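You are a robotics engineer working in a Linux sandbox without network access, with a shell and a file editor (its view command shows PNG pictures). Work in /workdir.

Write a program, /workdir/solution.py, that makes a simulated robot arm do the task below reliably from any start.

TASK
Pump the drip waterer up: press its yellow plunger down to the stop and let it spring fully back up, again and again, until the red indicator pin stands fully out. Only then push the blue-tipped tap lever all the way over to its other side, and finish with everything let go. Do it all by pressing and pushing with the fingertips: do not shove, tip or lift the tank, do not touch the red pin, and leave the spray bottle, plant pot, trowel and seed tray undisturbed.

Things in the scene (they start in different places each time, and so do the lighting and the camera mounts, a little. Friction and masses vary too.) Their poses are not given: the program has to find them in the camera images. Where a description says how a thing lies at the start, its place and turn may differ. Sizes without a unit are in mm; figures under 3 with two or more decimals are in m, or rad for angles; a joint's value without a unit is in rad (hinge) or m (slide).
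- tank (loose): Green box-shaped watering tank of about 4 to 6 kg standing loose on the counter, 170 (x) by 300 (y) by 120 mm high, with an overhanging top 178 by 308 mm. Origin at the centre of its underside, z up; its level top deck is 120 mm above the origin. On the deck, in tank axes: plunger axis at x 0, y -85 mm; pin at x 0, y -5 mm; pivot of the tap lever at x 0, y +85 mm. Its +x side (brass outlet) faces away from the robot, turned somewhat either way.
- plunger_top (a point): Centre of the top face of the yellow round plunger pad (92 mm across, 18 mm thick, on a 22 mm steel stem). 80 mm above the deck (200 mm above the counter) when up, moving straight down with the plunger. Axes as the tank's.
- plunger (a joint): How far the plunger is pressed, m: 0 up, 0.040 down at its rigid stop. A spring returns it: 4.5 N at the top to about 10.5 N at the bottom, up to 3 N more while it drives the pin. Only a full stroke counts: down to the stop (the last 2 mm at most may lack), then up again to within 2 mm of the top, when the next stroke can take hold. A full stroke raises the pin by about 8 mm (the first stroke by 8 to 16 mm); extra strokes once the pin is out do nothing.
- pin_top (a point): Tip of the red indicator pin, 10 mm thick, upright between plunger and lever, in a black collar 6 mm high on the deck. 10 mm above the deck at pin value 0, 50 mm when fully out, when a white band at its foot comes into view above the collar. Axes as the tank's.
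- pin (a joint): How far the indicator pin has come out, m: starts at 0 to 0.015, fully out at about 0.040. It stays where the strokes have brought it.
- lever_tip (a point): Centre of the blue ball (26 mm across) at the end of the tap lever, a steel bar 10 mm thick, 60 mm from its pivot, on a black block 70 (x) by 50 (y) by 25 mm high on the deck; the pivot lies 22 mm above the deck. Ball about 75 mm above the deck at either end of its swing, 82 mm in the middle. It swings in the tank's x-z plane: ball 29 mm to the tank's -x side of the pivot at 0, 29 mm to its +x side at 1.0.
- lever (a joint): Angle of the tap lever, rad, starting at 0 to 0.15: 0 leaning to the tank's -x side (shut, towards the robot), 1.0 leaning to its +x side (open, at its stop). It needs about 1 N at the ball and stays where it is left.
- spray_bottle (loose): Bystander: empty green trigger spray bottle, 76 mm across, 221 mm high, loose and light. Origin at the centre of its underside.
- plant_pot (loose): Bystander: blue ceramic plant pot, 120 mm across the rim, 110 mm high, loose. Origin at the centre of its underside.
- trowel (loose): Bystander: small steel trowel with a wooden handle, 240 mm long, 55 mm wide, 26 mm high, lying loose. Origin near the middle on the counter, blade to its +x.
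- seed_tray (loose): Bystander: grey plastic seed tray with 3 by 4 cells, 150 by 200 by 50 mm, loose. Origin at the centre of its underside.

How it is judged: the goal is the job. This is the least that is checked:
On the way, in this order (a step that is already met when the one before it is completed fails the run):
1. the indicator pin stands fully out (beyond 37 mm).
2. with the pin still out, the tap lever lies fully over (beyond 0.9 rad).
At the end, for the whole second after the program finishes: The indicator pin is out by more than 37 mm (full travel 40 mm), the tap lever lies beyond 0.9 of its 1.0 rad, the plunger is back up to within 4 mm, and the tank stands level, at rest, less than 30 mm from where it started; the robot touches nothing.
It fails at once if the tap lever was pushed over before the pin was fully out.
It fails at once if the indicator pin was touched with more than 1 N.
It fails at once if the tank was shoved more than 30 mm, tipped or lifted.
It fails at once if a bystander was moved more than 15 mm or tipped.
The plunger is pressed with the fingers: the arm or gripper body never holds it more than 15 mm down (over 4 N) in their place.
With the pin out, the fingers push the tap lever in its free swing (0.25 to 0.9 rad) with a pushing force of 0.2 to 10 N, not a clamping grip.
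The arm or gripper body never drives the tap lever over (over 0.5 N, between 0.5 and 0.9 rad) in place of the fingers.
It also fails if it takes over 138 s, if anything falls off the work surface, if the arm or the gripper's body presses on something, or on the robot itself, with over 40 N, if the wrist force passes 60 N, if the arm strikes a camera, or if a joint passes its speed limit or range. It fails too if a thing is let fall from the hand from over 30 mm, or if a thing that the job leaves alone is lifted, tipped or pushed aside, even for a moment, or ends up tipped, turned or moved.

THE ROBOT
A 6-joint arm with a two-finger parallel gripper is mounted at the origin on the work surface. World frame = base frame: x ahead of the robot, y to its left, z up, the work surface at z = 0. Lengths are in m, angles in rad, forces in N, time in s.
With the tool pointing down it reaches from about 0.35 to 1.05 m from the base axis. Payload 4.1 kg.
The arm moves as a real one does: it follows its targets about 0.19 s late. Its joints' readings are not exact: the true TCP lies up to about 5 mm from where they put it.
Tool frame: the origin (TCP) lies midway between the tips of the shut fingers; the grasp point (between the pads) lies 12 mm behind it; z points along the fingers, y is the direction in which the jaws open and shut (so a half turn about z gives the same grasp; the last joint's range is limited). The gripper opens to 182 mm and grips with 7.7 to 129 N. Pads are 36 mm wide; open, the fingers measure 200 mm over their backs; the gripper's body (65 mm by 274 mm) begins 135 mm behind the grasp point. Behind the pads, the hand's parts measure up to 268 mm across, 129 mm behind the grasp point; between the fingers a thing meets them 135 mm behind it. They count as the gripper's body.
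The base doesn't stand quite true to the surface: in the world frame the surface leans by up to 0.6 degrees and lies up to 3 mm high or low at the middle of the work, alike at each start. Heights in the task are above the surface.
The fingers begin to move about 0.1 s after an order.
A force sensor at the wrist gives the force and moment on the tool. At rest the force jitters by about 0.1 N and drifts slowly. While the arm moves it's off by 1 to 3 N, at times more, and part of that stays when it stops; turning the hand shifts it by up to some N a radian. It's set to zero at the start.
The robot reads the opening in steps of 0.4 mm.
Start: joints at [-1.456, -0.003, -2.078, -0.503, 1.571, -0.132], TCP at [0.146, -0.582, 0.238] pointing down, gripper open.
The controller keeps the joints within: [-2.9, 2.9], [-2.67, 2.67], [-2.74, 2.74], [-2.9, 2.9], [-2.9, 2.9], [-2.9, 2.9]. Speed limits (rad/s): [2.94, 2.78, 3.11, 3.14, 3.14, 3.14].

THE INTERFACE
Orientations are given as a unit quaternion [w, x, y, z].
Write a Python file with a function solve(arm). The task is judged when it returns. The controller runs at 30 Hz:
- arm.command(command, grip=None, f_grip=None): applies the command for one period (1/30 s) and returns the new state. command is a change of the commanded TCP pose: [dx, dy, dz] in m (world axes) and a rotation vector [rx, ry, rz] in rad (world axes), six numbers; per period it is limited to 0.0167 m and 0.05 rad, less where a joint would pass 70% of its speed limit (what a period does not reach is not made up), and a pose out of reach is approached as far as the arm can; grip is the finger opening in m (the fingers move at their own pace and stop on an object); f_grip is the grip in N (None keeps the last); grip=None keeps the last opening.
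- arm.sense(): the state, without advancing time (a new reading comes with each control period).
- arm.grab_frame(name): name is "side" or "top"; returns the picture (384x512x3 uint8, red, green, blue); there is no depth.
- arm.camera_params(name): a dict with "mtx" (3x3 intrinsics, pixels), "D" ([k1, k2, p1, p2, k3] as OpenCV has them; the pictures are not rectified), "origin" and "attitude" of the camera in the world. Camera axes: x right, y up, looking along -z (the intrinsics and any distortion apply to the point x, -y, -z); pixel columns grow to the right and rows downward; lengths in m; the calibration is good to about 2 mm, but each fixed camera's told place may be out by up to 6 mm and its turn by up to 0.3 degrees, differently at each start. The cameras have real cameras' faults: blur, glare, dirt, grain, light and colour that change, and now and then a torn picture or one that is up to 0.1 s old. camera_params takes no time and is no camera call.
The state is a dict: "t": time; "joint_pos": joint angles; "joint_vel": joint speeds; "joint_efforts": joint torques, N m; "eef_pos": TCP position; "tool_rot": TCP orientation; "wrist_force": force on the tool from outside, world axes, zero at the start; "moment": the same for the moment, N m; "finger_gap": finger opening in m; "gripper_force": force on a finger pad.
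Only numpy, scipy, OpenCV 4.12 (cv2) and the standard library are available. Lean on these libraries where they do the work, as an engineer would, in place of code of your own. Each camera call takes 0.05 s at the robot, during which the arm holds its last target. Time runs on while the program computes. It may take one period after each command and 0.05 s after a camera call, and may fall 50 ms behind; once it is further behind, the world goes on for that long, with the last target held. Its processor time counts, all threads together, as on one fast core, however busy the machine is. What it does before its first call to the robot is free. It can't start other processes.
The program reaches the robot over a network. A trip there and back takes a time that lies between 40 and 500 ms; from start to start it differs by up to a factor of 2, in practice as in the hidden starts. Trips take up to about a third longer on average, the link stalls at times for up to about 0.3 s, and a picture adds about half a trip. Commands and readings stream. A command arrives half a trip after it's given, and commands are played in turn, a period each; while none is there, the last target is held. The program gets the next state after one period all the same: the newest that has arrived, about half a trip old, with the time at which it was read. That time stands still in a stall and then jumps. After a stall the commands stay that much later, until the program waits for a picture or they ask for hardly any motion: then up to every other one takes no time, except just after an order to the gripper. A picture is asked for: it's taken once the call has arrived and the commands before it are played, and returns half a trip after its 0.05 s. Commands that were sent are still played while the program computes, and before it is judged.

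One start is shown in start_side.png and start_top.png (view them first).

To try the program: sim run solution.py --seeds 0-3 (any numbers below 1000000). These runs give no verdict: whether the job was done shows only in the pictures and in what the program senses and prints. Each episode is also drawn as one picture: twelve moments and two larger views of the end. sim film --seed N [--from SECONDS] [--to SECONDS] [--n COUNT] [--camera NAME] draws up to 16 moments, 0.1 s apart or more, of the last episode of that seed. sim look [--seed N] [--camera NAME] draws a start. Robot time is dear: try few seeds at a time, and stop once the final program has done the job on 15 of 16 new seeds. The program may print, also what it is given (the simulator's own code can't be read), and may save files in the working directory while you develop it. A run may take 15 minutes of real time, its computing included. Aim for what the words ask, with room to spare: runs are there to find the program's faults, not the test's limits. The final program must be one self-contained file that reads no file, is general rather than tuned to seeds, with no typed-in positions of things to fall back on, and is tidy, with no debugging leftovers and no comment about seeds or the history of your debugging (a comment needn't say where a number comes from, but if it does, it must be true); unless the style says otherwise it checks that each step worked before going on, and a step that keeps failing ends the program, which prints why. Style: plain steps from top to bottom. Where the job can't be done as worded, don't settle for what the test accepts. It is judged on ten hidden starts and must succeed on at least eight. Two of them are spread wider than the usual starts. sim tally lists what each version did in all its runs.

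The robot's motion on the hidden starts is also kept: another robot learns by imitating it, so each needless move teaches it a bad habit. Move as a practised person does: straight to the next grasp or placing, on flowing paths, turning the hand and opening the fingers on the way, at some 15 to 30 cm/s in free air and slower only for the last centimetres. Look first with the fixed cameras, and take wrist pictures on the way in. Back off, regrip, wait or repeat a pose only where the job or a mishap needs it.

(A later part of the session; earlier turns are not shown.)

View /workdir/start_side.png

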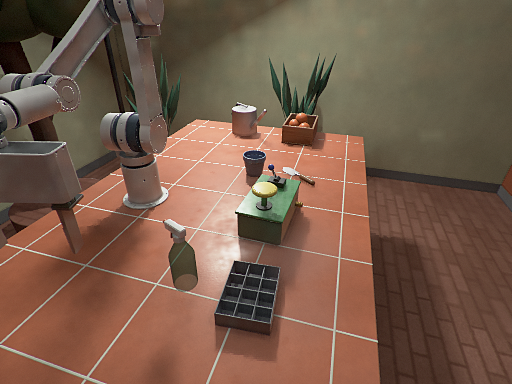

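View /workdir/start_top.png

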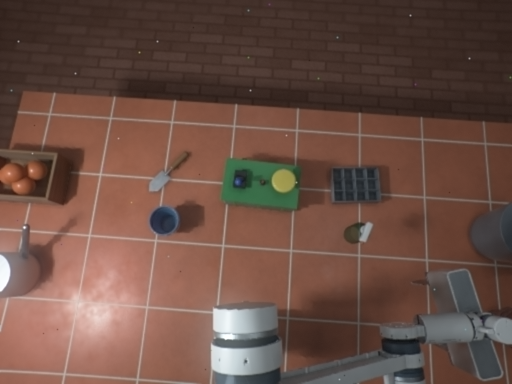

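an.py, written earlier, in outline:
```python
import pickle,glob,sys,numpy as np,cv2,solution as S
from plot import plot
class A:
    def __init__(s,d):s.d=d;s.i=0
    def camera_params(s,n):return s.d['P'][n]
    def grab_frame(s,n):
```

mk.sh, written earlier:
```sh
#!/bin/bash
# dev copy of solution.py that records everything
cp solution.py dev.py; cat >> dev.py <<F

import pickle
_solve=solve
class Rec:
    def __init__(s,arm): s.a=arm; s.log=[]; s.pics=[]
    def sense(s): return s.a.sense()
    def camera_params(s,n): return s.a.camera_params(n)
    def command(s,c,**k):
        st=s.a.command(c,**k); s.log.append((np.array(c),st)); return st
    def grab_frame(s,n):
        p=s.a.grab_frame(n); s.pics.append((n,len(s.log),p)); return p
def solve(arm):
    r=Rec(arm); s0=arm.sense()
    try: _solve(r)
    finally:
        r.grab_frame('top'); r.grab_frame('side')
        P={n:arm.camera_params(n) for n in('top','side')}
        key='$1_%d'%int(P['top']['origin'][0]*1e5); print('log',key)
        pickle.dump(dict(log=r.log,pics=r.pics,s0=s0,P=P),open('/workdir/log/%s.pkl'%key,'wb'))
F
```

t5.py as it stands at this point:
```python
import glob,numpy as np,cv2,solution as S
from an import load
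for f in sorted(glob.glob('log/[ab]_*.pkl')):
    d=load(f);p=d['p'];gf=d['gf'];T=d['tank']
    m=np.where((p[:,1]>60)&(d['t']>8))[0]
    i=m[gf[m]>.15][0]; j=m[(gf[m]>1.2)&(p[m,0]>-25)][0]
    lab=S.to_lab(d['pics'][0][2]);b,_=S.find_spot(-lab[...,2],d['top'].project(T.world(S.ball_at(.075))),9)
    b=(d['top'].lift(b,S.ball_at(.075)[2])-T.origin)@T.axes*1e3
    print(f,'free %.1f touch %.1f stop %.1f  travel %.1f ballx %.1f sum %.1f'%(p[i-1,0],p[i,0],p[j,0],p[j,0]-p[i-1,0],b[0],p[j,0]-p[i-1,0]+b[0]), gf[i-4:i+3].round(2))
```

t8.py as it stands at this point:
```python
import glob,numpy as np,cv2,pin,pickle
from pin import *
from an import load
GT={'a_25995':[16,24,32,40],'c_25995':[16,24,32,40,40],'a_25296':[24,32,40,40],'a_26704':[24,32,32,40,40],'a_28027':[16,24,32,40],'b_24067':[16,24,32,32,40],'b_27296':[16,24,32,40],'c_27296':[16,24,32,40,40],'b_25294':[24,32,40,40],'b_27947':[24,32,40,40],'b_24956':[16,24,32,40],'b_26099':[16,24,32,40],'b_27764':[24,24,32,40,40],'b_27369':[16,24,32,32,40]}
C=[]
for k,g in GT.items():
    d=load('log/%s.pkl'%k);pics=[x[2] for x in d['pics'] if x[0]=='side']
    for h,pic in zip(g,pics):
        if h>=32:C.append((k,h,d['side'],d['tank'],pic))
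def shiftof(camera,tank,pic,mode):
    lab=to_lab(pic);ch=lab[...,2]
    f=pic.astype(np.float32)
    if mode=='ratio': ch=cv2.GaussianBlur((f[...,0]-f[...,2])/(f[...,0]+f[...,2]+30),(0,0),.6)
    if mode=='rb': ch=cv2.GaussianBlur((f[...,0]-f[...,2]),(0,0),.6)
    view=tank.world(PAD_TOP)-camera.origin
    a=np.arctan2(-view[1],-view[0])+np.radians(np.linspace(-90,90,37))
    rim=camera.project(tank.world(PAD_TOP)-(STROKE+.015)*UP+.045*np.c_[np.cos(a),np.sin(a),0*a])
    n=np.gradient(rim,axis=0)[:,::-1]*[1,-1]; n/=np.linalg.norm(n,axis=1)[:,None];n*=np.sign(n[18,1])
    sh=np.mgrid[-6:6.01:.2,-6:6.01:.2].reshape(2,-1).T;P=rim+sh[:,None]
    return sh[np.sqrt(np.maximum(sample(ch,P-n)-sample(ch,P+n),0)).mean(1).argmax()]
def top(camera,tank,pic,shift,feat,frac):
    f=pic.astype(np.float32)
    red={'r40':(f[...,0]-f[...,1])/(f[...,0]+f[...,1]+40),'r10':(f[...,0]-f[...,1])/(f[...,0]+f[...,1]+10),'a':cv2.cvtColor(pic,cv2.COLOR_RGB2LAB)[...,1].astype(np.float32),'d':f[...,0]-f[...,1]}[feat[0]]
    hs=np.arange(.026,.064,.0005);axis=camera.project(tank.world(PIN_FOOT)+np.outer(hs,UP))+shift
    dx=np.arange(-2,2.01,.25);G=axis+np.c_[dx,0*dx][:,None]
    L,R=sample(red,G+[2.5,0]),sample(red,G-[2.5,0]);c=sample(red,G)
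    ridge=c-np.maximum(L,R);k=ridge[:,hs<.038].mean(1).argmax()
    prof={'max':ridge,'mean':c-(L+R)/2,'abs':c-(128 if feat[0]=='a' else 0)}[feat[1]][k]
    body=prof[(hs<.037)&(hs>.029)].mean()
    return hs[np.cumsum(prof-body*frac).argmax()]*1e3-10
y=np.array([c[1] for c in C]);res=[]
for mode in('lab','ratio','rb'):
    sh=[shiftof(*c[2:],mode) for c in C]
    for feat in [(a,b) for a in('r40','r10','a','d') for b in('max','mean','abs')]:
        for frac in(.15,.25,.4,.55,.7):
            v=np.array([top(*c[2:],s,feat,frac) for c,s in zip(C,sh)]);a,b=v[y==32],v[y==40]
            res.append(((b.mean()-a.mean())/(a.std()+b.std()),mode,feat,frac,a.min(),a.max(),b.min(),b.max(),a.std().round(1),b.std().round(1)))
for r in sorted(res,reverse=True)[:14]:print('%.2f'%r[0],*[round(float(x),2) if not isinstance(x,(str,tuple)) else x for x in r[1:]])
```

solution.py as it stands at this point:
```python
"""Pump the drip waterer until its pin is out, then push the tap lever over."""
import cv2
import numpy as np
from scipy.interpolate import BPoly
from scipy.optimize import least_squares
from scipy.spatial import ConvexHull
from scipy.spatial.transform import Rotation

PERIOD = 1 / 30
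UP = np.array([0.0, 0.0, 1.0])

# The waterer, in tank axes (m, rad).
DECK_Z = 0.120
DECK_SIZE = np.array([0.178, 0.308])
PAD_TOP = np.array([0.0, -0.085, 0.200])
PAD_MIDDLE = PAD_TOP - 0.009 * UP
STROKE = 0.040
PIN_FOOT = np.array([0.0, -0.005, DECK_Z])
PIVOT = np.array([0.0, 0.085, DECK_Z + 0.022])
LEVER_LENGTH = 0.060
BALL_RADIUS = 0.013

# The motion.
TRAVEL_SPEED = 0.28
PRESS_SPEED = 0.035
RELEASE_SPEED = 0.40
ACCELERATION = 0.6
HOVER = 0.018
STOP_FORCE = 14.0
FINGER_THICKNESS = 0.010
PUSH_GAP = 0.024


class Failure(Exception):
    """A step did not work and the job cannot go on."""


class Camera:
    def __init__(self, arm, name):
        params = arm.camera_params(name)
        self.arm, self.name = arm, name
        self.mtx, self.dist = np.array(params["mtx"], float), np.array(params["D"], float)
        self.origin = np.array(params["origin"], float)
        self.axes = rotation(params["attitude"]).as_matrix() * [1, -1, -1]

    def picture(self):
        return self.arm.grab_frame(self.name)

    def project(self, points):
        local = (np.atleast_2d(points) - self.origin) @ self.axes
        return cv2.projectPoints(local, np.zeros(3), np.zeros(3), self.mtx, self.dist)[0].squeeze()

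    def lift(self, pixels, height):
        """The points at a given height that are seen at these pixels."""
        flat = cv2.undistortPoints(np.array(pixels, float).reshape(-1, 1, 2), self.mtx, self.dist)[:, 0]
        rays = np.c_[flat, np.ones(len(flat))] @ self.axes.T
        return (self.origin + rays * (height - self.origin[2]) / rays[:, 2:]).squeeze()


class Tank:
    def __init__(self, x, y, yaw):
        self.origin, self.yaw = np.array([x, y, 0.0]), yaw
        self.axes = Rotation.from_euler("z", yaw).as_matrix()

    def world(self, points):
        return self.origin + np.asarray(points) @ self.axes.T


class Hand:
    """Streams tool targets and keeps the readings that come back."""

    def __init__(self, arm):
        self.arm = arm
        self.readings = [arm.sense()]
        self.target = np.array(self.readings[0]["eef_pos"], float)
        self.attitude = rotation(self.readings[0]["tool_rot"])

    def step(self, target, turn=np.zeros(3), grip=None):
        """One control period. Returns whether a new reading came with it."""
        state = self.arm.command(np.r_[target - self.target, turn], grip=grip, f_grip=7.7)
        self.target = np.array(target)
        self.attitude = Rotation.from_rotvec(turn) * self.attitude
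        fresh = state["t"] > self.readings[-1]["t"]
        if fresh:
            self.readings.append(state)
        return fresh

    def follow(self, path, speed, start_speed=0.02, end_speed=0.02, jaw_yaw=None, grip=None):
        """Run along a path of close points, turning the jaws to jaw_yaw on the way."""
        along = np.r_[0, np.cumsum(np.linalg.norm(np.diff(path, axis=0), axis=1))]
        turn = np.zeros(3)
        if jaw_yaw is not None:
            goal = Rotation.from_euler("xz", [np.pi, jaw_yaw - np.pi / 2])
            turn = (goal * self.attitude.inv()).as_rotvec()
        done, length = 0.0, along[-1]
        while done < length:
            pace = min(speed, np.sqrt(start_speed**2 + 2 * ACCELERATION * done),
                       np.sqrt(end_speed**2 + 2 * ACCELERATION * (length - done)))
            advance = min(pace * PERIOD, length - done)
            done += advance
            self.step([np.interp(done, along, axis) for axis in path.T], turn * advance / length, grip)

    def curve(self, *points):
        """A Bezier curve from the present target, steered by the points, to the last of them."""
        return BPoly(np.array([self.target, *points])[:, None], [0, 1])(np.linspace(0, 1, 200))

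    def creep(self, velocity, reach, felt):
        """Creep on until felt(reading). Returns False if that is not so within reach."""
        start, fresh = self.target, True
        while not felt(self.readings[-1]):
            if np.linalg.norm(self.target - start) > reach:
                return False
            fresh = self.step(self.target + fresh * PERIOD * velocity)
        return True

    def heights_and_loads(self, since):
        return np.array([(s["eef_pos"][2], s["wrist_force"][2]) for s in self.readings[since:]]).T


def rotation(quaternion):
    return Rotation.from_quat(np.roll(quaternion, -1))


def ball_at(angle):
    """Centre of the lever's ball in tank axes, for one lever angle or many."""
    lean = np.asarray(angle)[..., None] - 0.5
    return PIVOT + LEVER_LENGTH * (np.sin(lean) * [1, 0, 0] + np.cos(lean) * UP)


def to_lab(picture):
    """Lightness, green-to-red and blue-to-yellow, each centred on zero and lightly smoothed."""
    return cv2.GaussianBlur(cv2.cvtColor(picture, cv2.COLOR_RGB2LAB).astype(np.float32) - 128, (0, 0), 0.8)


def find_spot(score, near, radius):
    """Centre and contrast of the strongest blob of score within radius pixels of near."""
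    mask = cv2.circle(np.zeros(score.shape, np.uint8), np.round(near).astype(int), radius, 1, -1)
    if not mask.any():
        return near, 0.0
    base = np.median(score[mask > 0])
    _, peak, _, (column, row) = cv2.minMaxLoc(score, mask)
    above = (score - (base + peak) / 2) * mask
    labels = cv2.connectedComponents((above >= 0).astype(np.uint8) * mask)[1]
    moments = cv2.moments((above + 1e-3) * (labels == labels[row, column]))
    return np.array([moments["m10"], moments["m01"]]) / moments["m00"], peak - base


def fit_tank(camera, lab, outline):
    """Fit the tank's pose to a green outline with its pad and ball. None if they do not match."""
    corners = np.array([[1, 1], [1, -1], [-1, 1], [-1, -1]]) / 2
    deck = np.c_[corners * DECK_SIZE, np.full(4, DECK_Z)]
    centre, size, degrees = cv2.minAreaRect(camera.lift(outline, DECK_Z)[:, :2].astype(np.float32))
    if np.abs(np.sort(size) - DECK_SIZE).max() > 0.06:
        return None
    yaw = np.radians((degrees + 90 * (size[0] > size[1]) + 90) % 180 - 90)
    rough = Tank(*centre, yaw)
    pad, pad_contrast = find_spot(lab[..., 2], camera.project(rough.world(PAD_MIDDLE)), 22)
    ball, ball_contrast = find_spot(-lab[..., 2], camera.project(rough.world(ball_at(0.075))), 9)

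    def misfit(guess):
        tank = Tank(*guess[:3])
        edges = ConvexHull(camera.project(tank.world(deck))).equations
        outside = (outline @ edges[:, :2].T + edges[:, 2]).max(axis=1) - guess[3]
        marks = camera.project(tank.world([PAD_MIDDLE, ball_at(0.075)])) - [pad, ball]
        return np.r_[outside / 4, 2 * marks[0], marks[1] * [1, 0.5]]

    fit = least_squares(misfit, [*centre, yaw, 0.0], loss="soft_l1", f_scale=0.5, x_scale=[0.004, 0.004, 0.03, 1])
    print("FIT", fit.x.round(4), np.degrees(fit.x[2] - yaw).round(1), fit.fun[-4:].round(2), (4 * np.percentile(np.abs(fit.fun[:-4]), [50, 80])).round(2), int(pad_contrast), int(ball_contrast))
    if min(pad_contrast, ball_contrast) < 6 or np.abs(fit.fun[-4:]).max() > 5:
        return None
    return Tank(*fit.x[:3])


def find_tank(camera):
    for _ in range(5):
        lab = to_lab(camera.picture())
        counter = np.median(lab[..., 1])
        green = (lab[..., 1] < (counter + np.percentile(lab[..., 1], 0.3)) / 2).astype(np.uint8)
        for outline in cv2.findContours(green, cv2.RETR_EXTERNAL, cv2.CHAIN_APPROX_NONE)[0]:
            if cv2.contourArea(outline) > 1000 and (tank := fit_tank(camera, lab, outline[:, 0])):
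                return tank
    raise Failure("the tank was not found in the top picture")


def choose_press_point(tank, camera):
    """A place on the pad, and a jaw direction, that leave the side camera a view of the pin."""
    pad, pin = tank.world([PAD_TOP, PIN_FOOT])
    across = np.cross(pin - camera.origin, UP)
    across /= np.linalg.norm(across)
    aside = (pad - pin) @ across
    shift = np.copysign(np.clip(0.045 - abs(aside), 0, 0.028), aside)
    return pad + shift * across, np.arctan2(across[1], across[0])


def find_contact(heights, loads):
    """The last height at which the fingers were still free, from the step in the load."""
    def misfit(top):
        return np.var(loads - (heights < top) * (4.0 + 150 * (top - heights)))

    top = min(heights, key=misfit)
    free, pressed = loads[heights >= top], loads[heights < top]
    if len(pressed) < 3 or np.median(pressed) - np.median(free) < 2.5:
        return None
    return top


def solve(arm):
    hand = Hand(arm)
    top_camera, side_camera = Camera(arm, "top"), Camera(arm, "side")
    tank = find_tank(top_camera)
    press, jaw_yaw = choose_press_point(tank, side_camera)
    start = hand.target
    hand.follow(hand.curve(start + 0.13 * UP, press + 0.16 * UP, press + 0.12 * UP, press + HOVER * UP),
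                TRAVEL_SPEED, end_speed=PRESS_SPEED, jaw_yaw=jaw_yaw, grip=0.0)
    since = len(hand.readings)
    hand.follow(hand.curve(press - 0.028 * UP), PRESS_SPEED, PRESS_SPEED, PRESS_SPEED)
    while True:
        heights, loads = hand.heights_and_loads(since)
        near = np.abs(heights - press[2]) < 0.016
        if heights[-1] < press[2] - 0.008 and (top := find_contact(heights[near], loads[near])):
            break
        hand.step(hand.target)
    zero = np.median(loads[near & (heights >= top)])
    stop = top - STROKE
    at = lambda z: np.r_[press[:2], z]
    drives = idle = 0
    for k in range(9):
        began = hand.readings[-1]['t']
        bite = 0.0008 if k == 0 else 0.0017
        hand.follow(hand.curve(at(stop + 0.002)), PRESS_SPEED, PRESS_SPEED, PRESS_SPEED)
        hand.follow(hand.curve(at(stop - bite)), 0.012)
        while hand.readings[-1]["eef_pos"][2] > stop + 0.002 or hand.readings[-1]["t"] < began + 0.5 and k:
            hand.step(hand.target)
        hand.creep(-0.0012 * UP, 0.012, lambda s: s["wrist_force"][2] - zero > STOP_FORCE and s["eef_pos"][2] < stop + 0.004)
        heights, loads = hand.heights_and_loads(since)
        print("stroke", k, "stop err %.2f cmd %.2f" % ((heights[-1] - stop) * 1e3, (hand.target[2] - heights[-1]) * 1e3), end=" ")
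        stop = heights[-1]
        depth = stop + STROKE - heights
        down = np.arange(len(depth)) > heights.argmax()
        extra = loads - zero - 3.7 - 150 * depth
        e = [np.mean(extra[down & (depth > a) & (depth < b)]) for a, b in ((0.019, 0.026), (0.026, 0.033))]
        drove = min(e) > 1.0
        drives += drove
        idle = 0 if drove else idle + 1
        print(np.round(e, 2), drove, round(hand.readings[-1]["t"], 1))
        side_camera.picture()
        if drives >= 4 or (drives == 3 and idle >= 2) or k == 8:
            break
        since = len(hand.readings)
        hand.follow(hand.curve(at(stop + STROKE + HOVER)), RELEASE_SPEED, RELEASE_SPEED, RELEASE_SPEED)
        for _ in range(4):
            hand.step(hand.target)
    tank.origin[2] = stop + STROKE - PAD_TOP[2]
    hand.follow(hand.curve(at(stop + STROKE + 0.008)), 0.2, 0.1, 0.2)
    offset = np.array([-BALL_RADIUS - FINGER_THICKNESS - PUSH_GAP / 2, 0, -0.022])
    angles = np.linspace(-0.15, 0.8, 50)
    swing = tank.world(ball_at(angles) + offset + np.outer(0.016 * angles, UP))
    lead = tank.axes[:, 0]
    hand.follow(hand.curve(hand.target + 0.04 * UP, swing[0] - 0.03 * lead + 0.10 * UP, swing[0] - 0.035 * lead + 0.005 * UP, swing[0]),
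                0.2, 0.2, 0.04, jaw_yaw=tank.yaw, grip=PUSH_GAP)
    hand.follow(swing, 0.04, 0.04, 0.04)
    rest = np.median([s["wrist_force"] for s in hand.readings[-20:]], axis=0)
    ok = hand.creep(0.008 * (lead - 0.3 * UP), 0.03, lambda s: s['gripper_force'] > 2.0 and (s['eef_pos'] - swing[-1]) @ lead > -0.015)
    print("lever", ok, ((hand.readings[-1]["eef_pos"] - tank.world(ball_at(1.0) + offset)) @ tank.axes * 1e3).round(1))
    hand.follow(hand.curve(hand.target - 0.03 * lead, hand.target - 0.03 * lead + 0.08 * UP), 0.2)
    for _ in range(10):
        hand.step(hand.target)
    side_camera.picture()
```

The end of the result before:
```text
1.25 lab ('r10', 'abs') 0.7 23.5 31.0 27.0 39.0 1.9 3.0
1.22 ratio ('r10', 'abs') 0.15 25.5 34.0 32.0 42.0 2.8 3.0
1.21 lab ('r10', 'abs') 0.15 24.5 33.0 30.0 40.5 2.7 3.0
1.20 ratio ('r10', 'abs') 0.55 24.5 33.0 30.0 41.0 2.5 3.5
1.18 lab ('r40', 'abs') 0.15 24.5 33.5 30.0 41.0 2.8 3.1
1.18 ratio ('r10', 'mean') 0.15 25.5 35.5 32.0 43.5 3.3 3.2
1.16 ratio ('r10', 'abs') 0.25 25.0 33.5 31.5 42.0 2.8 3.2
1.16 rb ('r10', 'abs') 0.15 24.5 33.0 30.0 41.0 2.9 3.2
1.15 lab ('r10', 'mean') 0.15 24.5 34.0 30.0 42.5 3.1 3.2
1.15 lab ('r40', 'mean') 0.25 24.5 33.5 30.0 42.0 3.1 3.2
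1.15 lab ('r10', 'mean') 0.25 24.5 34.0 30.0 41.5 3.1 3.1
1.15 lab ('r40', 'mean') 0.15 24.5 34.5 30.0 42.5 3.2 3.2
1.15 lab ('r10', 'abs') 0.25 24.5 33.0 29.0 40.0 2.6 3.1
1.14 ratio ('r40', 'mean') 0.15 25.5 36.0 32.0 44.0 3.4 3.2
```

```bash
cd /workdir; cp solution.py old_solution.py; cat > solution.py <<'E'
"""Pump the drip waterer until its pin is out, then push the tap lever over.

The top camera finds the tank. The plunger's top and both stops are found by touch. A stroke
does not always take hold, so each is judged by its load, and the side camera reads the pin.
Lengths are in m, angles in rad, forces in N.
"""
import cv2
import numpy as np
from scipy.interpolate import BPoly
from scipy.ndimage import map_coordinates
from scipy.optimize import least_squares
from scipy.spatial import ConvexHull
from scipy.spatial.transform import Rotation

PERIOD = 1 / 30
UP = np.array([0.0, 0.0, 1.0])

# The waterer, in tank axes.
DECK_Z = 0.120
DECK_SIZE = np.array([0.178, 0.308])
PAD_TOP = np.array([0.0, -0.085, 0.200])
PAD_MIDDLE = PAD_TOP - 0.009 * UP
PAD_RADIUS = 0.045
STROKE = 0.040
SPRING_PRELOAD = 3.7  # as felt at the fingers
SPRING_RATE = 150.0
PIN_TIP = np.array([0.0, -0.005, DECK_Z + 0.010])  # with the pin fully in
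PIVOT = np.array([0.0, 0.085, DECK_Z + 0.022])
LEVER_LENGTH = 0.060
LEVER_MAX_START = 0.15
BALL_RADIUS = 0.013

# Moving.
TRAVEL_SPEED = 0.28
ACCELERATION = 0.6
LIGHT_GRIP = 7.7

# Pumping.
HOVER = 0.018
PRESS_SPEED = 0.035
RELEASE_SPEED = 0.40  # the ratchet seldom takes hold after a slow return
STOP_LOAD = 14.0
PIN_LOAD = 1.0  # a load this far above the spring's means the pin is being driven
PIN_SEEN_OUT = 0.035  # between the last two steps of the pin; glare makes it look shorter
MAX_STROKES = 14

# Pushing the lever.
PUSH_SPEED = 0.03
PUSH_GAP = 0.024  # lightly held apart, the fingers can give way at the lever's stop
FINGERTIP_THICKNESS = 0.007
TOUCH_FORCE = 0.15
LEVER_STOP_FORCE = 2.0


class Failure(Exception):
    """A step did not work and the job cannot go on."""


def rotation(quaternion):
    return Rotation.from_quat(np.roll(quaternion, -1))


def ball_at(angle):
    """Centre of the lever's ball in tank axes, for one lever angle or many."""
    lean = np.asarray(angle)[..., None] - 0.5
    return PIVOT + LEVER_LENGTH * (np.sin(lean) * [1, 0, 0] + np.cos(lean) * UP)


class Tank:
    def __init__(self, x, y, yaw):
        self.origin, self.yaw = np.array([x, y, 0.0]), yaw
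        self.axes = Rotation.from_euler("z", yaw).as_matrix()

    def world(self, points):
        return self.origin + np.asarray(points) @ self.axes.T


class Camera:
    def __init__(self, arm, name):
        params = arm.camera_params(name)
        self.arm, self.name = arm, name
        self.mtx, self.dist = np.array(params["mtx"], float), np.array(params["D"], float)
        self.origin = np.array(params["origin"], float)
        self.axes = rotation(params["attitude"]).as_matrix() * [1, -1, -1]

    def picture(self):
        return self.arm.grab_frame(self.name)

    def project(self, points):
        local = (np.atleast_2d(points) - self.origin) @ self.axes
        return cv2.projectPoints(local, np.zeros(3), np.zeros(3), self.mtx, self.dist)[0].squeeze()

    def lift(self, pixels, height):
        """The points at a given height that are seen at these pixels."""
        flat = cv2.undistortPoints(np.array(pixels, float)[:, None], self.mtx, self.dist)[:, 0]
        rays = np.c_[flat, np.ones(len(flat))] @ self.axes.T
        return self.origin + rays * (height - self.origin[2]) / rays[:, 2:]


class Hand:
    """Streams tool targets and keeps the readings, which come back up to a second later."""

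    def __init__(self, arm):
        self.arm = arm
        self.readings = [arm.sense()]
        self.target = np.array(self.readings[0]["eef_pos"], float)
        self.attitude = rotation(self.readings[0]["tool_rot"])

    def step(self, target, turn=(0.0, 0.0, 0.0), grip=None):
        """One control period. Returns whether a new reading came with it."""
        state = self.arm.command(np.r_[target - self.target, turn], grip=grip, f_grip=LIGHT_GRIP)
        self.target = np.array(target)
        self.attitude = Rotation.from_rotvec(turn) * self.attitude
        fresh = state["t"] > self.readings[-1]["t"]
        if fresh:
            self.readings.append(state)
        return fresh

    def follow(self, path, speed, start_speed=0.02, end_speed=0.02, jaw_yaw=None, grip=None):
        """Run along a path of close points, turning the jaws to jaw_yaw on the way."""
        along = np.r_[0, np.cumsum(np.linalg.norm(np.diff(path, axis=0), axis=1))]
        turn = np.zeros(3)
        if jaw_yaw is not None:
            goal = Rotation.from_euler("xz", [np.pi, jaw_yaw - np.pi / 2])
            turn = (goal * self.attitude.inv()).as_rotvec()
        done, length = 0.0, along[-1]
        while length - done > 1e-6:
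            pace = min(speed, np.sqrt(start_speed**2 + 2 * ACCELERATION * done),
                       np.sqrt(end_speed**2 + 2 * ACCELERATION * (length - done)))
            advance = min(pace * PERIOD, length - done)
            done += advance
            point = np.array([np.interp(done, along, axis) for axis in path.T])
            self.step(point, turn * advance / length, grip)

    def curve(self, *points):
        """A Bezier curve from the present target, steered by the points, to the last of them."""
        return BPoly(np.array([self.target, *points])[:, None], [0, 1])(np.linspace(0, 1, 200))

    def line(self, shift, speed):
        self.follow(self.curve(self.target + shift), speed, speed, speed)

    def until(self, felt, timeout, complaint, creep=np.zeros(3)):
        """Hold still, or creep on while readings keep coming, until felt(newest reading)."""
        fresh = True
        for _ in range(round(timeout / PERIOD)):
            if felt(self.readings[-1]):
                return
            fresh = self.step(self.target + fresh * PERIOD * creep)
        raise Failure(complaint)

    def heights_and_loads(self, since):
        return np.array([(s["eef_pos"][2], s["wrist_force"][2]) for s in self.readings[since:]]).T


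# Seeing

def to_lab(picture):
    """Lightness, green-to-red and blue-to-yellow, centred on zero and lightly smoothed."""
    lab = cv2.cvtColor(picture, cv2.COLOR_RGB2LAB).astype(np.float32) - 128
    return cv2.GaussianBlur(lab, (0, 0), 0.8)


def sample(channel, pixels):
    return map_coordinates(channel, [pixels[..., 1], pixels[..., 0]], order=1, mode="nearest")


def find_spot(score, near, radius):
    """Centre and contrast of the strongest blob of score within radius pixels of near."""
    mask = cv2.circle(np.zeros(score.shape, np.uint8), np.round(near).astype(int), radius, 1, -1)
    if not mask.any():
        return near, 0.0
    base = np.median(score[mask > 0])
    _, peak, _, (column, row) = cv2.minMaxLoc(score, mask)
    above = score - (base + peak) / 2
    labels = cv2.connectedComponents((above >= 0) * mask)[1]
    moments = cv2.moments((above + 1e-3) * (labels == labels[row, column]))
    return np.array([moments["m10"], moments["m01"]]) / moments["m00"], peak - base


def fit_tank(camera, lab, outline):
    """Fit the tank's pose to a green outline with its pad and ball. None if they do not match."""
    centre, size, degrees = cv2.minAreaRect(camera.lift(outline, DECK_Z)[:, :2].astype(np.float32))
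    if np.abs(np.sort(size) - DECK_SIZE).max() > 0.06:
        return None
    yaw = np.radians((degrees + 90 * (size[0] > size[1]) + 90) % 180 - 90)
    deck = [[x * DECK_SIZE[0], y * DECK_SIZE[1], DECK_Z] for x in (-0.5, 0.5) for y in (-0.5, 0.5)]
    marks = [PAD_MIDDLE, ball_at(LEVER_MAX_START / 2)]
    pad, ball = camera.project(Tank(*centre, yaw).world(marks))
    pad, pad_contrast = find_spot(lab[..., 2], pad, 22)
    ball, ball_contrast = find_spot(-lab[..., 2], ball, 9)

    def misfit(guess):
        tank, bloom = Tank(*guess[:3]), guess[3]
        edges = ConvexHull(camera.project(tank.world(deck))).equations
        outside = (outline @ edges[:, :2].T + edges[:, 2]).max(axis=1) - bloom
        pad_error, ball_error = camera.project(tank.world(marks)) - [pad, ball]
        return np.r_[outside / 4, 2 * pad_error, 0.7 * ball_error]

    fit = least_squares(misfit, [*centre, yaw, 0.0], loss="soft_l1", f_scale=0.5,
                        x_scale=[0.004, 0.004, 0.03, 1.0])
    if min(pad_contrast, ball_contrast) < 6 or np.abs(fit.fun[-4:]).max() > 5:
        return None
    return Tank(*fit.x[:3])


def find_tank(camera):
    for greenness in (0.5, 0.5, 0.35, 0.65, 0.25):
        lab = to_lab(camera.picture())
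        greenest, usual = np.percentile(lab[..., 1], [0.3, 50])
        green = (lab[..., 1] < usual + greenness * (greenest - usual)).astype(np.uint8)
        for outline in cv2.findContours(green, cv2.RETR_EXTERNAL, cv2.CHAIN_APPROX_NONE)[0]:
            if cv2.contourArea(outline) > 1000 and (tank := fit_tank(camera, lab, outline[:, 0])):
                return tank
    raise Failure("the tank was not found in the top picture")


def find_pad_rim(camera, picture, tank, depth):
    """Pixel offset and sharpness of the pad's lower front rim, sought with the plunger at depth."""
    centre = tank.world(PAD_TOP) - (depth + 0.015) * UP
    towards = camera.origin - centre
    angles = np.arctan2(towards[1], towards[0]) + np.linspace(-np.pi / 2, np.pi / 2, 37)
    rim = camera.project(centre + PAD_RADIUS * np.c_[np.cos(angles), np.sin(angles), 0 * angles])
    outward = np.gradient(rim, axis=0)[:, ::-1] * [-1, 1]
    outward /= np.linalg.norm(outward, axis=1, keepdims=True)
    offsets = np.mgrid[-5:5.1:0.2, -5:5.1:0.2].reshape(2, -1).T
    yellow, tried = to_lab(picture)[..., 2], rim + offsets[:, None]
    edge = sample(yellow, tried - outward) - sample(yellow, tried + outward)
    sharpness = np.sqrt(np.maximum(edge, 0)).mean(axis=1)
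    return offsets[sharpness.argmax()], sharpness.max()


def read_pin(camera, picture, tank):
    """How far the pin is out, measured against the pressed pad. Zero if it cannot be made out."""
    offset, sharpness = find_pad_rim(camera, picture, tank, STROKE)
    red, green, _ = cv2.split(picture.astype(np.float32))
    redness = (red - green) / (red + green + 40)
    travels = np.arange(0.016, 0.054, 0.001)
    axis = camera.project(tank.world(PIN_TIP) + np.outer(travels, UP)) + offset
    columns = axis + np.outer(np.linspace(-1.5, 1.5, 13), [1, 0])[:, None]
    beside = np.maximum(sample(redness, columns + [2.5, 0]), sample(redness, columns - [2.5, 0]))
    ridges = sample(redness, columns) - beside
    shaft = ridges[:, travels < 0.028].mean(axis=1)
    travel = travels[np.cumsum(ridges[shaft.argmax()] - 0.4 * shaft.max()).argmax()]
    return travel if sharpness > 2.5 and shaft.max() > 0.08 and travel < 0.046 else 0.0


# Pumping

def go_above_pad(hand, tank, camera):
    """Arc over the bystanders to a place on the pad that leaves the camera a view of the pin."""
    pad, pin = tank.world([PAD_TOP, PIN_TIP])
    across = np.cross(pin - camera.origin, UP)
    across /= np.linalg.norm(across)
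    aside = (pad - pin) @ across
    place = pad + np.copysign(np.clip(0.045 - abs(aside), 0, 0.028), aside) * across
    path = hand.curve(hand.target + 0.11 * UP, place + 0.14 * UP, place + 0.11 * UP,
                      place + HOVER * UP)
    hand.follow(path, TRAVEL_SPEED, end_speed=PRESS_SPEED,
                jaw_yaw=np.arctan2(across[1], across[0]), grip=0.0)


def spring_load(depths):
    return (depths > 0) * (SPRING_PRELOAD + SPRING_RATE * depths)


def feel_pad(hand):
    """Begin the first stroke. Returns the height of the pad's top and the sensor's idle load."""
    since, expected = len(hand.readings), PAD_TOP[2]
    hand.line((expected - 0.031 - hand.target[2]) * UP, PRESS_SPEED)
    hand.until(lambda s: s["eef_pos"][2] < expected - 0.011, 3, "the hand did not reach the pad")
    heights, loads = hand.heights_and_loads(since)
    near = heights < expected + HOVER + 0.005
    heights, loads = heights[near], loads[near]
    top = min(heights, key=lambda height: np.var(loads - spring_load(height - heights)))
    free = heights >= top
    idle_load = np.median(loads[free])
    if free.all() or np.median(loads[~free]) - idle_load < SPRING_PRELOAD / 2:
        raise Failure("the plunger was not felt under the fingers")
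    return top, idle_load


def press_to_stop(hand, stop, overtravel, idle_load):
    """Press until the stop, expected at a given height, is felt. Returns its height."""
    def at_stop(state):
        return state["wrist_force"][2] - idle_load > STOP_LOAD and state["eef_pos"][2] < stop + 0.01

    hand.line((stop + 0.002 - hand.target[2]) * UP, PRESS_SPEED)
    hand.line(-(0.002 + overtravel) * UP, 0.012)
    hand.until(lambda s: at_stop(s) or s["eef_pos"][2] < stop + 0.002, 3, "the plunger is jammed")
    hand.until(at_stop, 12, "the plunger's stop was not felt", creep=-0.0012 * UP)
    return hand.readings[-1]["eef_pos"][2]


def pin_loads(hand, since, stop, idle_load, first, last):
    """The loads beyond the spring's, between two depths of the latest downstroke."""
    heights, loads = hand.heights_and_loads(since)
    depths = stop + STROKE - heights
    chosen = (np.arange(len(depths)) >= depths.argmin()) & (depths > first) & (depths < last)
    return (loads - idle_load - spring_load(depths))[chosen]


def mostly_driving(loads):
    return len(loads) > 0 and np.median(loads) > PIN_LOAD


def release(hand, stop):
    """Lift smartly off the pad and leave the plunger a moment to settle at its top."""
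    hand.line((stop + STROKE + HOVER - hand.target[2]) * UP, RELEASE_SPEED)
    for _ in range(4):
        hand.step(hand.target)


def pump(hand, tank, camera):
    """Pump until the pin is out. Ends with the plunger held down; returns the stop's height."""
    since = len(hand.readings)
    top, idle_load = feel_pad(hand)
    stop, overtravel = top - STROKE, 0.0012
    enough, gained, in_vain = 5, 0, 0
    for stroke in range(MAX_STROKES):
        stop = press_to_stop(hand, stop, overtravel, idle_load)

        # A stroke has raised the pin if it carried the pin's load right through its lower half.
        lower_half = pin_loads(hand, since, stop, idle_load, 0.018, 0.035)
        if mostly_driving(lower_half) and mostly_driving(lower_half[-5:]):
            gained, in_vain = gained + 1, 0
        else:
            in_vain += 1

        # Five gains bring the pin out from any start; four do if the first took hold early.
        if stroke == 0 and mostly_driving(pin_loads(hand, since, stop, idle_load, 0.009, 0.014)):
            enough = 4
        if gained >= enough:
            return stop

        # It may be out sooner: it is seen to be, or further strokes keep finding nothing to drive.
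        if gained >= 3 or in_vain >= 2:
            seen_out = read_pin(camera, camera.picture(), tank) >= PIN_SEEN_OUT
            if (gained >= 2 and seen_out) or (gained >= 3 and gained + in_vain >= 6):
                return stop

        since, overtravel = len(hand.readings), 0.0017
        release(hand, stop)
    raise Failure(f"the pin is not out after {MAX_STROKES} strokes")


# The lever

def push_lever(hand, tank, stop):
    """Let the plunger up, swing round behind the ball and push it to its stop with one finger."""
    ahead = tank.axes[:, 0]
    height_error = stop + STROKE - PAD_TOP[2]

    # The fingertip rises with the turning ball's surface, or friction would lock the lever.
    angles = np.linspace(-0.12, 0.65, 50)
    behind = BALL_RADIUS + FINGERTIP_THICKNESS + PUSH_GAP / 2
    rise = height_error - 0.022 + 0.016 * angles
    swing = tank.world(ball_at(angles)) - behind * ahead + np.outer(rise, UP)

    hand.follow(hand.curve(hand.target + (STROKE + 0.010) * UP), 0.2, 0.1, 0.2)
    way_in = hand.curve(hand.target + 0.04 * UP, swing[0] - 0.03 * ahead + 0.10 * UP,
                        swing[0] - 0.035 * ahead + 0.005 * UP, swing[0])
    hand.follow(way_in, 0.2, 0.2, PUSH_SPEED, jaw_yaw=tank.yaw, grip=PUSH_GAP)
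    since = len(hand.readings)
    hand.follow(swing, PUSH_SPEED, PUSH_SPEED, PUSH_SPEED)
    hand.until(lambda s: s["gripper_force"] > TOUCH_FORCE, 2, "the finger missed the lever")

    # The stop lies at least the lever's shortest swing beyond the first touch.
    touching = [s["gripper_force"] > TOUCH_FORCE for s in hand.readings[since:]]
    last_free = hand.readings[since + touching.index(True) - 1]["eef_pos"]
    earliest_stop = last_free @ ahead + (ball_at(1.0) - ball_at(LEVER_MAX_START))[0]

    def at_stop(state):
        far_enough = state["eef_pos"] @ ahead > earliest_stop - 0.005
        return far_enough and state["gripper_force"] > LEVER_STOP_FORCE

    onward = ahead - 0.2 * UP
    hand.line(max(earliest_stop - hand.target @ ahead, 0.0) * onward, PUSH_SPEED)
    hand.until(at_stop, 10, "the lever's stop was not felt", creep=0.003 * onward)


def withdraw(hand, tank):
    back = hand.target - 0.03 * tank.axes[:, 0]
    hand.follow(hand.curve(back, back + 0.08 * UP), 0.2)


def check_plunger_up(camera, tank):
    for _ in range(3):
        picture = camera.picture()
        up, down = (find_pad_rim(camera, picture, tank, depth)[1] for depth in (0.0, STROKE))
        if up > down:
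            return
    raise Failure("the plunger is not seen to be back up")


def solve(arm):
    hand = Hand(arm)
    top_camera, side_camera = Camera(arm, "top"), Camera(arm, "side")
    try:
        tank = find_tank(top_camera)
        go_above_pad(hand, tank, side_camera)
        stop = pump(hand, tank, side_camera)
        push_lever(hand, tank, stop)
        withdraw(hand, tank)
        check_plunger_up(side_camera, tank)
        print("Done: the pin is out, the lever is over and the plunger is up.")
    except Failure as why:
        print(f"Stopped: {why}.")
        hand.follow(hand.curve(np.r_[hand.target[:2], max(hand.target[2], PAD_TOP[2] + 0.03)]), 0.15)
E
cat > t9.py <<'E'
import glob,numpy as np,solution as S
from an import load
for f in sorted(glob.glob('log/[ab]_*.pkl')):
    d=load(f);pics=[x[2] for x in d['pics'] if x[0]=='side']
    print(f,[int(round(S.read_pin(d['side'],p,d['tank'])*1e3)) for p in pics[:-2]],[[round(float(S.find_pad_rim(d['side'],p,d['tank'],z)[1]),1) for z in(0,.04)] for p in (pics[0],pics[-1])])
E
python3 t9.py
python3 - <<'E'
s=open('/workdir/mk.sh').read()
s=s.replace("def solve(arm):\n    r=","""_pl,_rp,_ps=pin_loads,read_pin,press_to_stop
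def pin_loads(*a):
    r=_pl(*a); print('  loads',a[-2],len(r),np.median(r).round(1) if len(r) else None,np.median(r[-5:]).round(1) if len(r) else None,'t %.1f'%a[0].readings[-1]['t']); return r
def read_pin(*a):
    r=_rp(*a); print('  seen %.0f'%(r*1e3)); return r
def solve(arm):
    r=""")
open('/workdir/mk.sh','w').write(s)
E
./mk.sh d; sim run dev.py --seeds 1,4,5,15 | grep -v -e printed -e drawn; python3 an.py d_
```

View /workdir/pl.png

```text
log/a_25296.pkl [24, 30, 38, 38, 38, 38] [[1.2, 4.7], [4.5, 1.3]]
log/a_25995.pkl [0, 0, 25, 29] [[1.1, 5.2], [5.1, 1.0]]
log/a_26704.pkl [20, 30, 31, 37, 35, 36, 36] [[0.8, 3.5], [3.2, 1.2]]
log/a_28027.pkl [0, 22, 28, 33] [[1.6, 3.4], [3.4, 1.2]]
log/b_24067.pkl [0, 0, 24, 24, 33] [[1.5, 5.0], [4.8, 1.1]]
log/b_24956.pkl [0, 22, 27, 34] [[1.9, 4.2], [3.4, 1.7]]
log/b_25294.pkl [23, 28, 35, 36, 36] [[2.1, 3.2], [3.4, 1.2]]
log/b_26099.pkl [0, 24, 32, 41] [[2.4, 4.1], [3.7, 1.6]]
log/b_27296.pkl [0, 26, 25, 31] [[1.5, 4.9], [4.8, 1.2]]
log/b_27369.pkl [19, 26, 30, 30, 40] [[1.3, 4.1], [3.5, 1.9]]
log/b_27764.pkl [24, 25, 32, 37, 37, 37] [[2.3, 3.9], [3.5, 1.3]]
log/b_27947.pkl [0, 28, 36, 31, 32] [[3.3, 3.7], [4.0, 0.7]]
seed 1: ran (34.78 s)
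  peaks (forces smoothed over 0.04 s; joint_speed as a share of its limit): {'wrist_N': 30.81, 'joint_speed': 0.25}
      loads 0.018 18 1.7 1.8 t 7.4
      loads 0.009 5 0.3 0.3 t 7.4
      loads 0.018 16 1.9 1.6 t 10.8
      loads 0.018 12 1.9 1.9 t 14.5
      seen 34
      loads 0.018 13 -0.8 -0.3 t 18.7
      seen 33
      loads 0.018 15 1.9 1.9 t 23.2
      seen 43
    Done: the pin is out, the lever is over and the plunger is up.
    log d_24166
seed 4: ran (25.06 s)
  peaks (forces smoothed over 0.04 s; joint_speed as a share of its limit): {'wrist_N': 28.98, 'joint_speed': 0.3}
      loads 0.018 15 2.6 2.6 t 5.9
      loads 0.009 3 0.5 0.5 t 5.9
      loads 0.018 13 2.6 2.8 t 8.7
      loads 0.018 15 3.0 3.2 t 11.6
      seen 28
      loads 0.018 12 3.0 3.3 t 14.9
      seen 39
    Done: the pin is out, the lever is over and the plunger is up.
    log d_24422
seed 5: ran (27.85 s)
  peaks (forces smoothed over 0.04 s; joint_speed as a share of its limit): {'wrist_N': 29.95, 'joint_speed': 0.25}
      loads 0.018 16 1.0 0.9 t 6.7
      loads 0.009 5 0.0 0.0 t 6.7
      loads 0.018 14 1.9 2.0 t 10.7
      loads 0.018 14 1.4 1.4 t 14.3
      loads 0.018 14 1.5 1.4 t 17.8
      seen 38
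    Done: the pin is out, the lever is over and the plunger is up.
    log d_25338
seed 15: ran (35.16 s, 0.07 s of it while the program computed)
  peaks (forces smoothed over 0.04 s; joint_speed as a share of its limit): {'wrist_N': 32.63, 'joint_speed': 0.25}
      loads 0.018 20 1.9 2.1 t 7.3
      loads 0.009 4 2.2 2.2 t 7.3
      loads 0.018 16 2.4 2.5 t 11.2
      loads 0.018 14 1.8 1.6 t 14.8
      seen 25
      loads 0.018 14 0.3 0.7 t 19.1
      seen 29
      loads 0.018 17 2.2 2.2 t 23.6
    Done: the pin is out, the lever is over and the plunger is up.
    log d_24999
4 run
```

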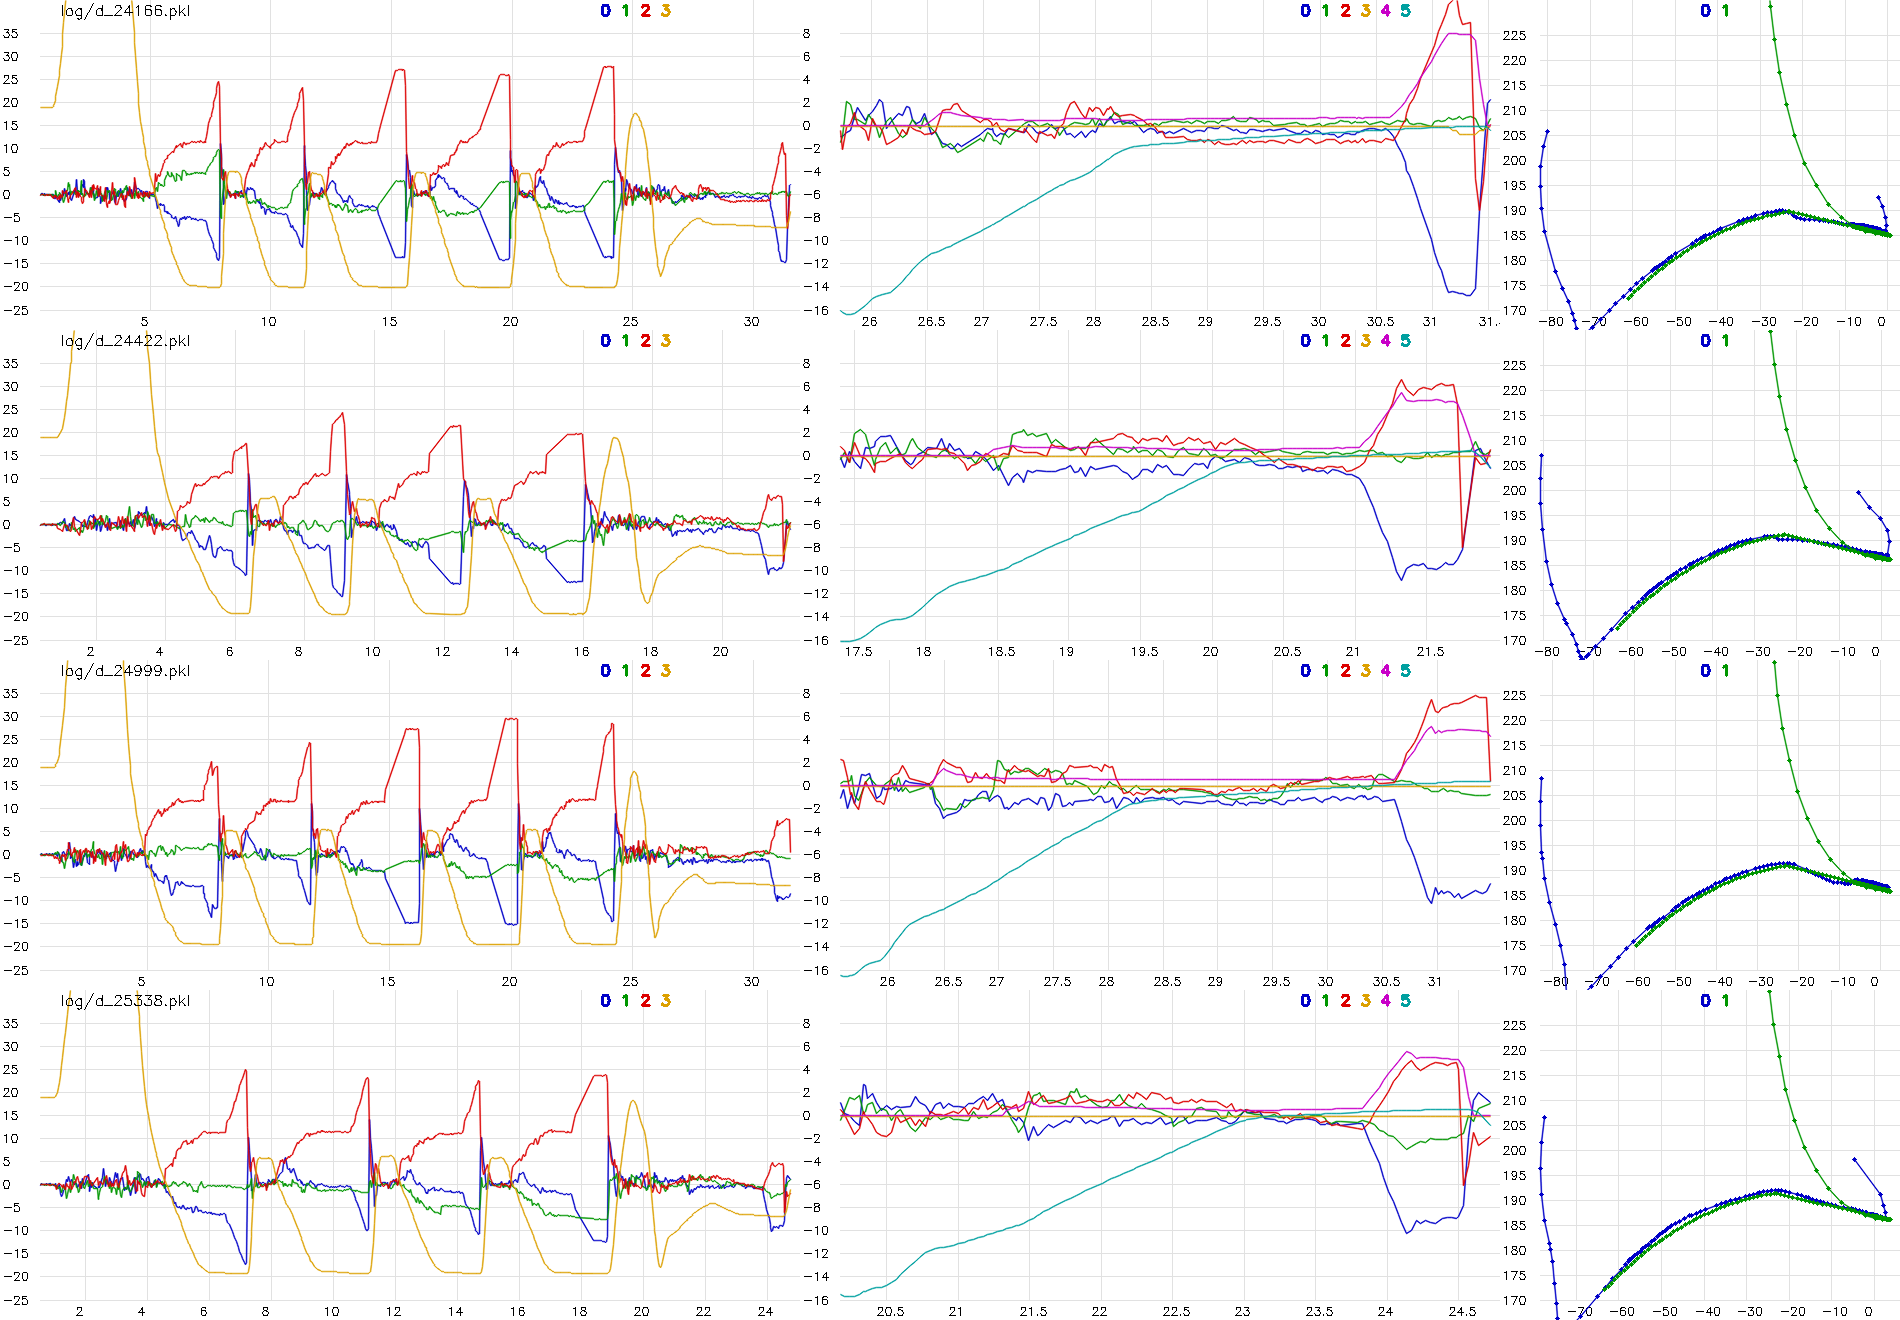

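```bash
cd /workdir; cat > t10.py <<'E'
import glob,numpy as np,sys
from an import load
res={k:[] for k in('zero','travel','end','first')}
for f in sorted(glob.glob('log/[abcd]_*.pkl')):
    d=load(f);_,u=np.unique(d['t'],return_index=True);p=d['p'][u];F=d['F'][u,2]
    n=np.argmax((p[:,1]>-30)&(d['t'][u]>10));p=p[:n];F=F[:n];stop=p[:,2][F>14].max() if 0 else np.median(p[F>14,2])
    dep=stop+40-p[:,2];ex=F-3.7-.15*dep
    st=[i for i in range(1,n) if dep[i-1]<5<=dep[i]];S=[]
    for i in st:
        j=i
        while j<n and F[j]<14:j+=1
        k=np.arange(i,j);S.append(k)
    k=S[0];ref=dict(zero=0,travel=np.median(F[:st[0]][dep[:st[0]]<-3]),end=np.median(ex[k][dep[k]>35])-1.8,first=np.median(ex[k][dep[k]>18])-1.8)
    v=[(np.median(ex[k][(dep[k]>18)&(dep[k]<35)]),np.median(ex[k][(dep[k]>18)&(dep[k]<35)][-5:])) for k in S]
    for r in res:res[r]+=[min(x)-ref[r] for x in v]
    print(f,{a:round(float(b),2) for a,b in ref.items()},np.round(np.min(v,1),1))
for r,v in res.items():
    v=np.array(v);m=np.array(res['first'])>.8;print(r,'drive %.2f+-%.2f min %.2f  idle %.2f+-%.2f max %.2f'%(v[m].mean(),v[m].std(),v[m].min(),v[~m].mean(),v[~m].std(),v[~m].max()))
E
python3 t10.py
python3 - <<'E'
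s=open('t8.py').read()
s=s.replace("C=[]","GT.update({'d_24166':[32,32,40],'d_24422':[32,40],'d_25338':[40],'d_24999':[32,32]})\nC=[]").replace("('lab','ratio','rb')","('lab','ratio')")
s=s.replace("res.append(((b.mean()-a.mean())/(a.std()+b.std())","res.append(((b>a.max()+2).mean()")
open('t8.py','w').write(s)
E
python3 t8.py
```

```text
log/a_25296.pkl {'zero': 0.0, 'travel': 0.04, 'end': -0.08, 'first': -0.06} [ 1.8  2.1  1.8 -0.2 -0.3 -0.4]
log/a_25995.pkl {'zero': 0.0, 'travel': -0.11, 'end': -0.29, 'first': -0.26} [1.9 1.7 1.2 1.7]
log/a_26704.pkl {'zero': 0.0, 'travel': -0.28, 'end': -0.42, 'first': -0.42} [ 1.1  0.8 -0.3  1.1 -0.3 -0.8 -0.3]
log/a_28027.pkl {'zero': 0.0, 'travel': 0.08, 'end': -0.14, 'first': -0.13} [2.  1.9 1.9 2.3]
log/b_24067.pkl {'zero': 0.0, 'travel': -0.02, 'end': -0.03, 'first': 0.02} [1.7 1.9 1.5 0.  1.5]
log/b_24956.pkl {'zero': 0.0, 'travel': 0.08, 'end': 0.18, 'first': 0.18} [1.9 2.1 1.8 1.8]
log/b_25294.pkl {'zero': 0.0, 'travel': -0.07, 'end': -0.63, 'first': -0.57} [ 1.1  1.3  1.2 -0.5 -0.2]
log/b_26099.pkl {'zero': 0.0, 'travel': -0.03, 'end': 0.09, 'first': 0.09} [1.7 2.2 1.9 2.1]
log/b_27296.pkl {'zero': 0.0, 'travel': -0.11, 'end': 0.09, 'first': 0.06} [1.6 1.8 1.8 1.7]
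log/b_27369.pkl {'zero': 0.0, 'travel': -0.18, 'end': -0.54, 'first': -0.52} [ 1.3  1.7  1.5 -0.2  1.3]
log/b_27764.pkl {'zero': 0.0, 'travel': 0.06, 'end': 0.24, 'first': 0.25} [ 2.2 -0.2  1.8  1.7 -0.  -0.1]
log/b_27947.pkl {'zero': 0.0, 'travel': -0.12, 'end': 0.02, 'first': 0.0} [ 1.7  1.8  2.2 -0.9 -0.3]
log/c_25995.pkl {'zero': 0.0, 'travel': -0.11, 'end': -0.34, 'first': -0.29} [ 1.9  2.   1.9  1.7 -0.3  0.1 -0.6]
log/c_27296.pkl {'zero': 0.0, 'travel': -0.11, 'end': 0.1, 'first': 0.06} [ 1.6  1.8  1.8  1.7 -0.2 -0.2 -0.2]
log/d_24166.pkl {'zero': 0.0, 'travel': -0.12, 'end': -0.05, 'first': 0.02} [ 2.   1.9  2.  -0.4  2.2]
log/d_24422.pkl {'zero': 0.0, 'travel': -0.0, 'end': -0.1, 'first': -0.1} [1.7 1.8 2.1 2.2]
log/d_24999.pkl {'zero': 0.0, 'travel': 0.04, 'end': 0.23, 'first': 0.19} [1.9 2.4 1.6 0.4 2.2]
log/d_25338.pkl {'zero': 0.0, 'travel': 0.08, 'end': -0.15, 'first': -0.15} [1.2 2.3 1.8 1.8]
zero drive 1.77+-0.32 min 0.80  idle -0.26+-0.26 max 0.37
travel drive 1.82+-0.29 min 1.08  idle -0.17+-0.24 max 0.33
end drive 1.87+-0.28 min 1.22  idle -0.12+-0.31 max 0.45
first drive 1.86+-0.27 min 1.22  idle -0.13+-0.30 max 0.40
Traceback (most recent call last):
  File "/workdir/t8.py", line 37, in <module>
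    v=np.array([top(*c[2:],s,feat,frac) for c,s in zip(C,sh)]);a,b=v[y==32],v[y==40]
                ~~~^^^^^^^^^^^^^^^^^^^^
  File "/workdir/t8.py", line 25, in top
    hs=np.arange(.026,.064,.0005);axis=camera.project(tank.world(PIN_FOOT)+np.outer(hs,UP))+shift
                                                                 ^^^^^^^^
NameError: name 'PIN_FOOT' is not defined. Did you mean: 'PIN_LOAD'?
```

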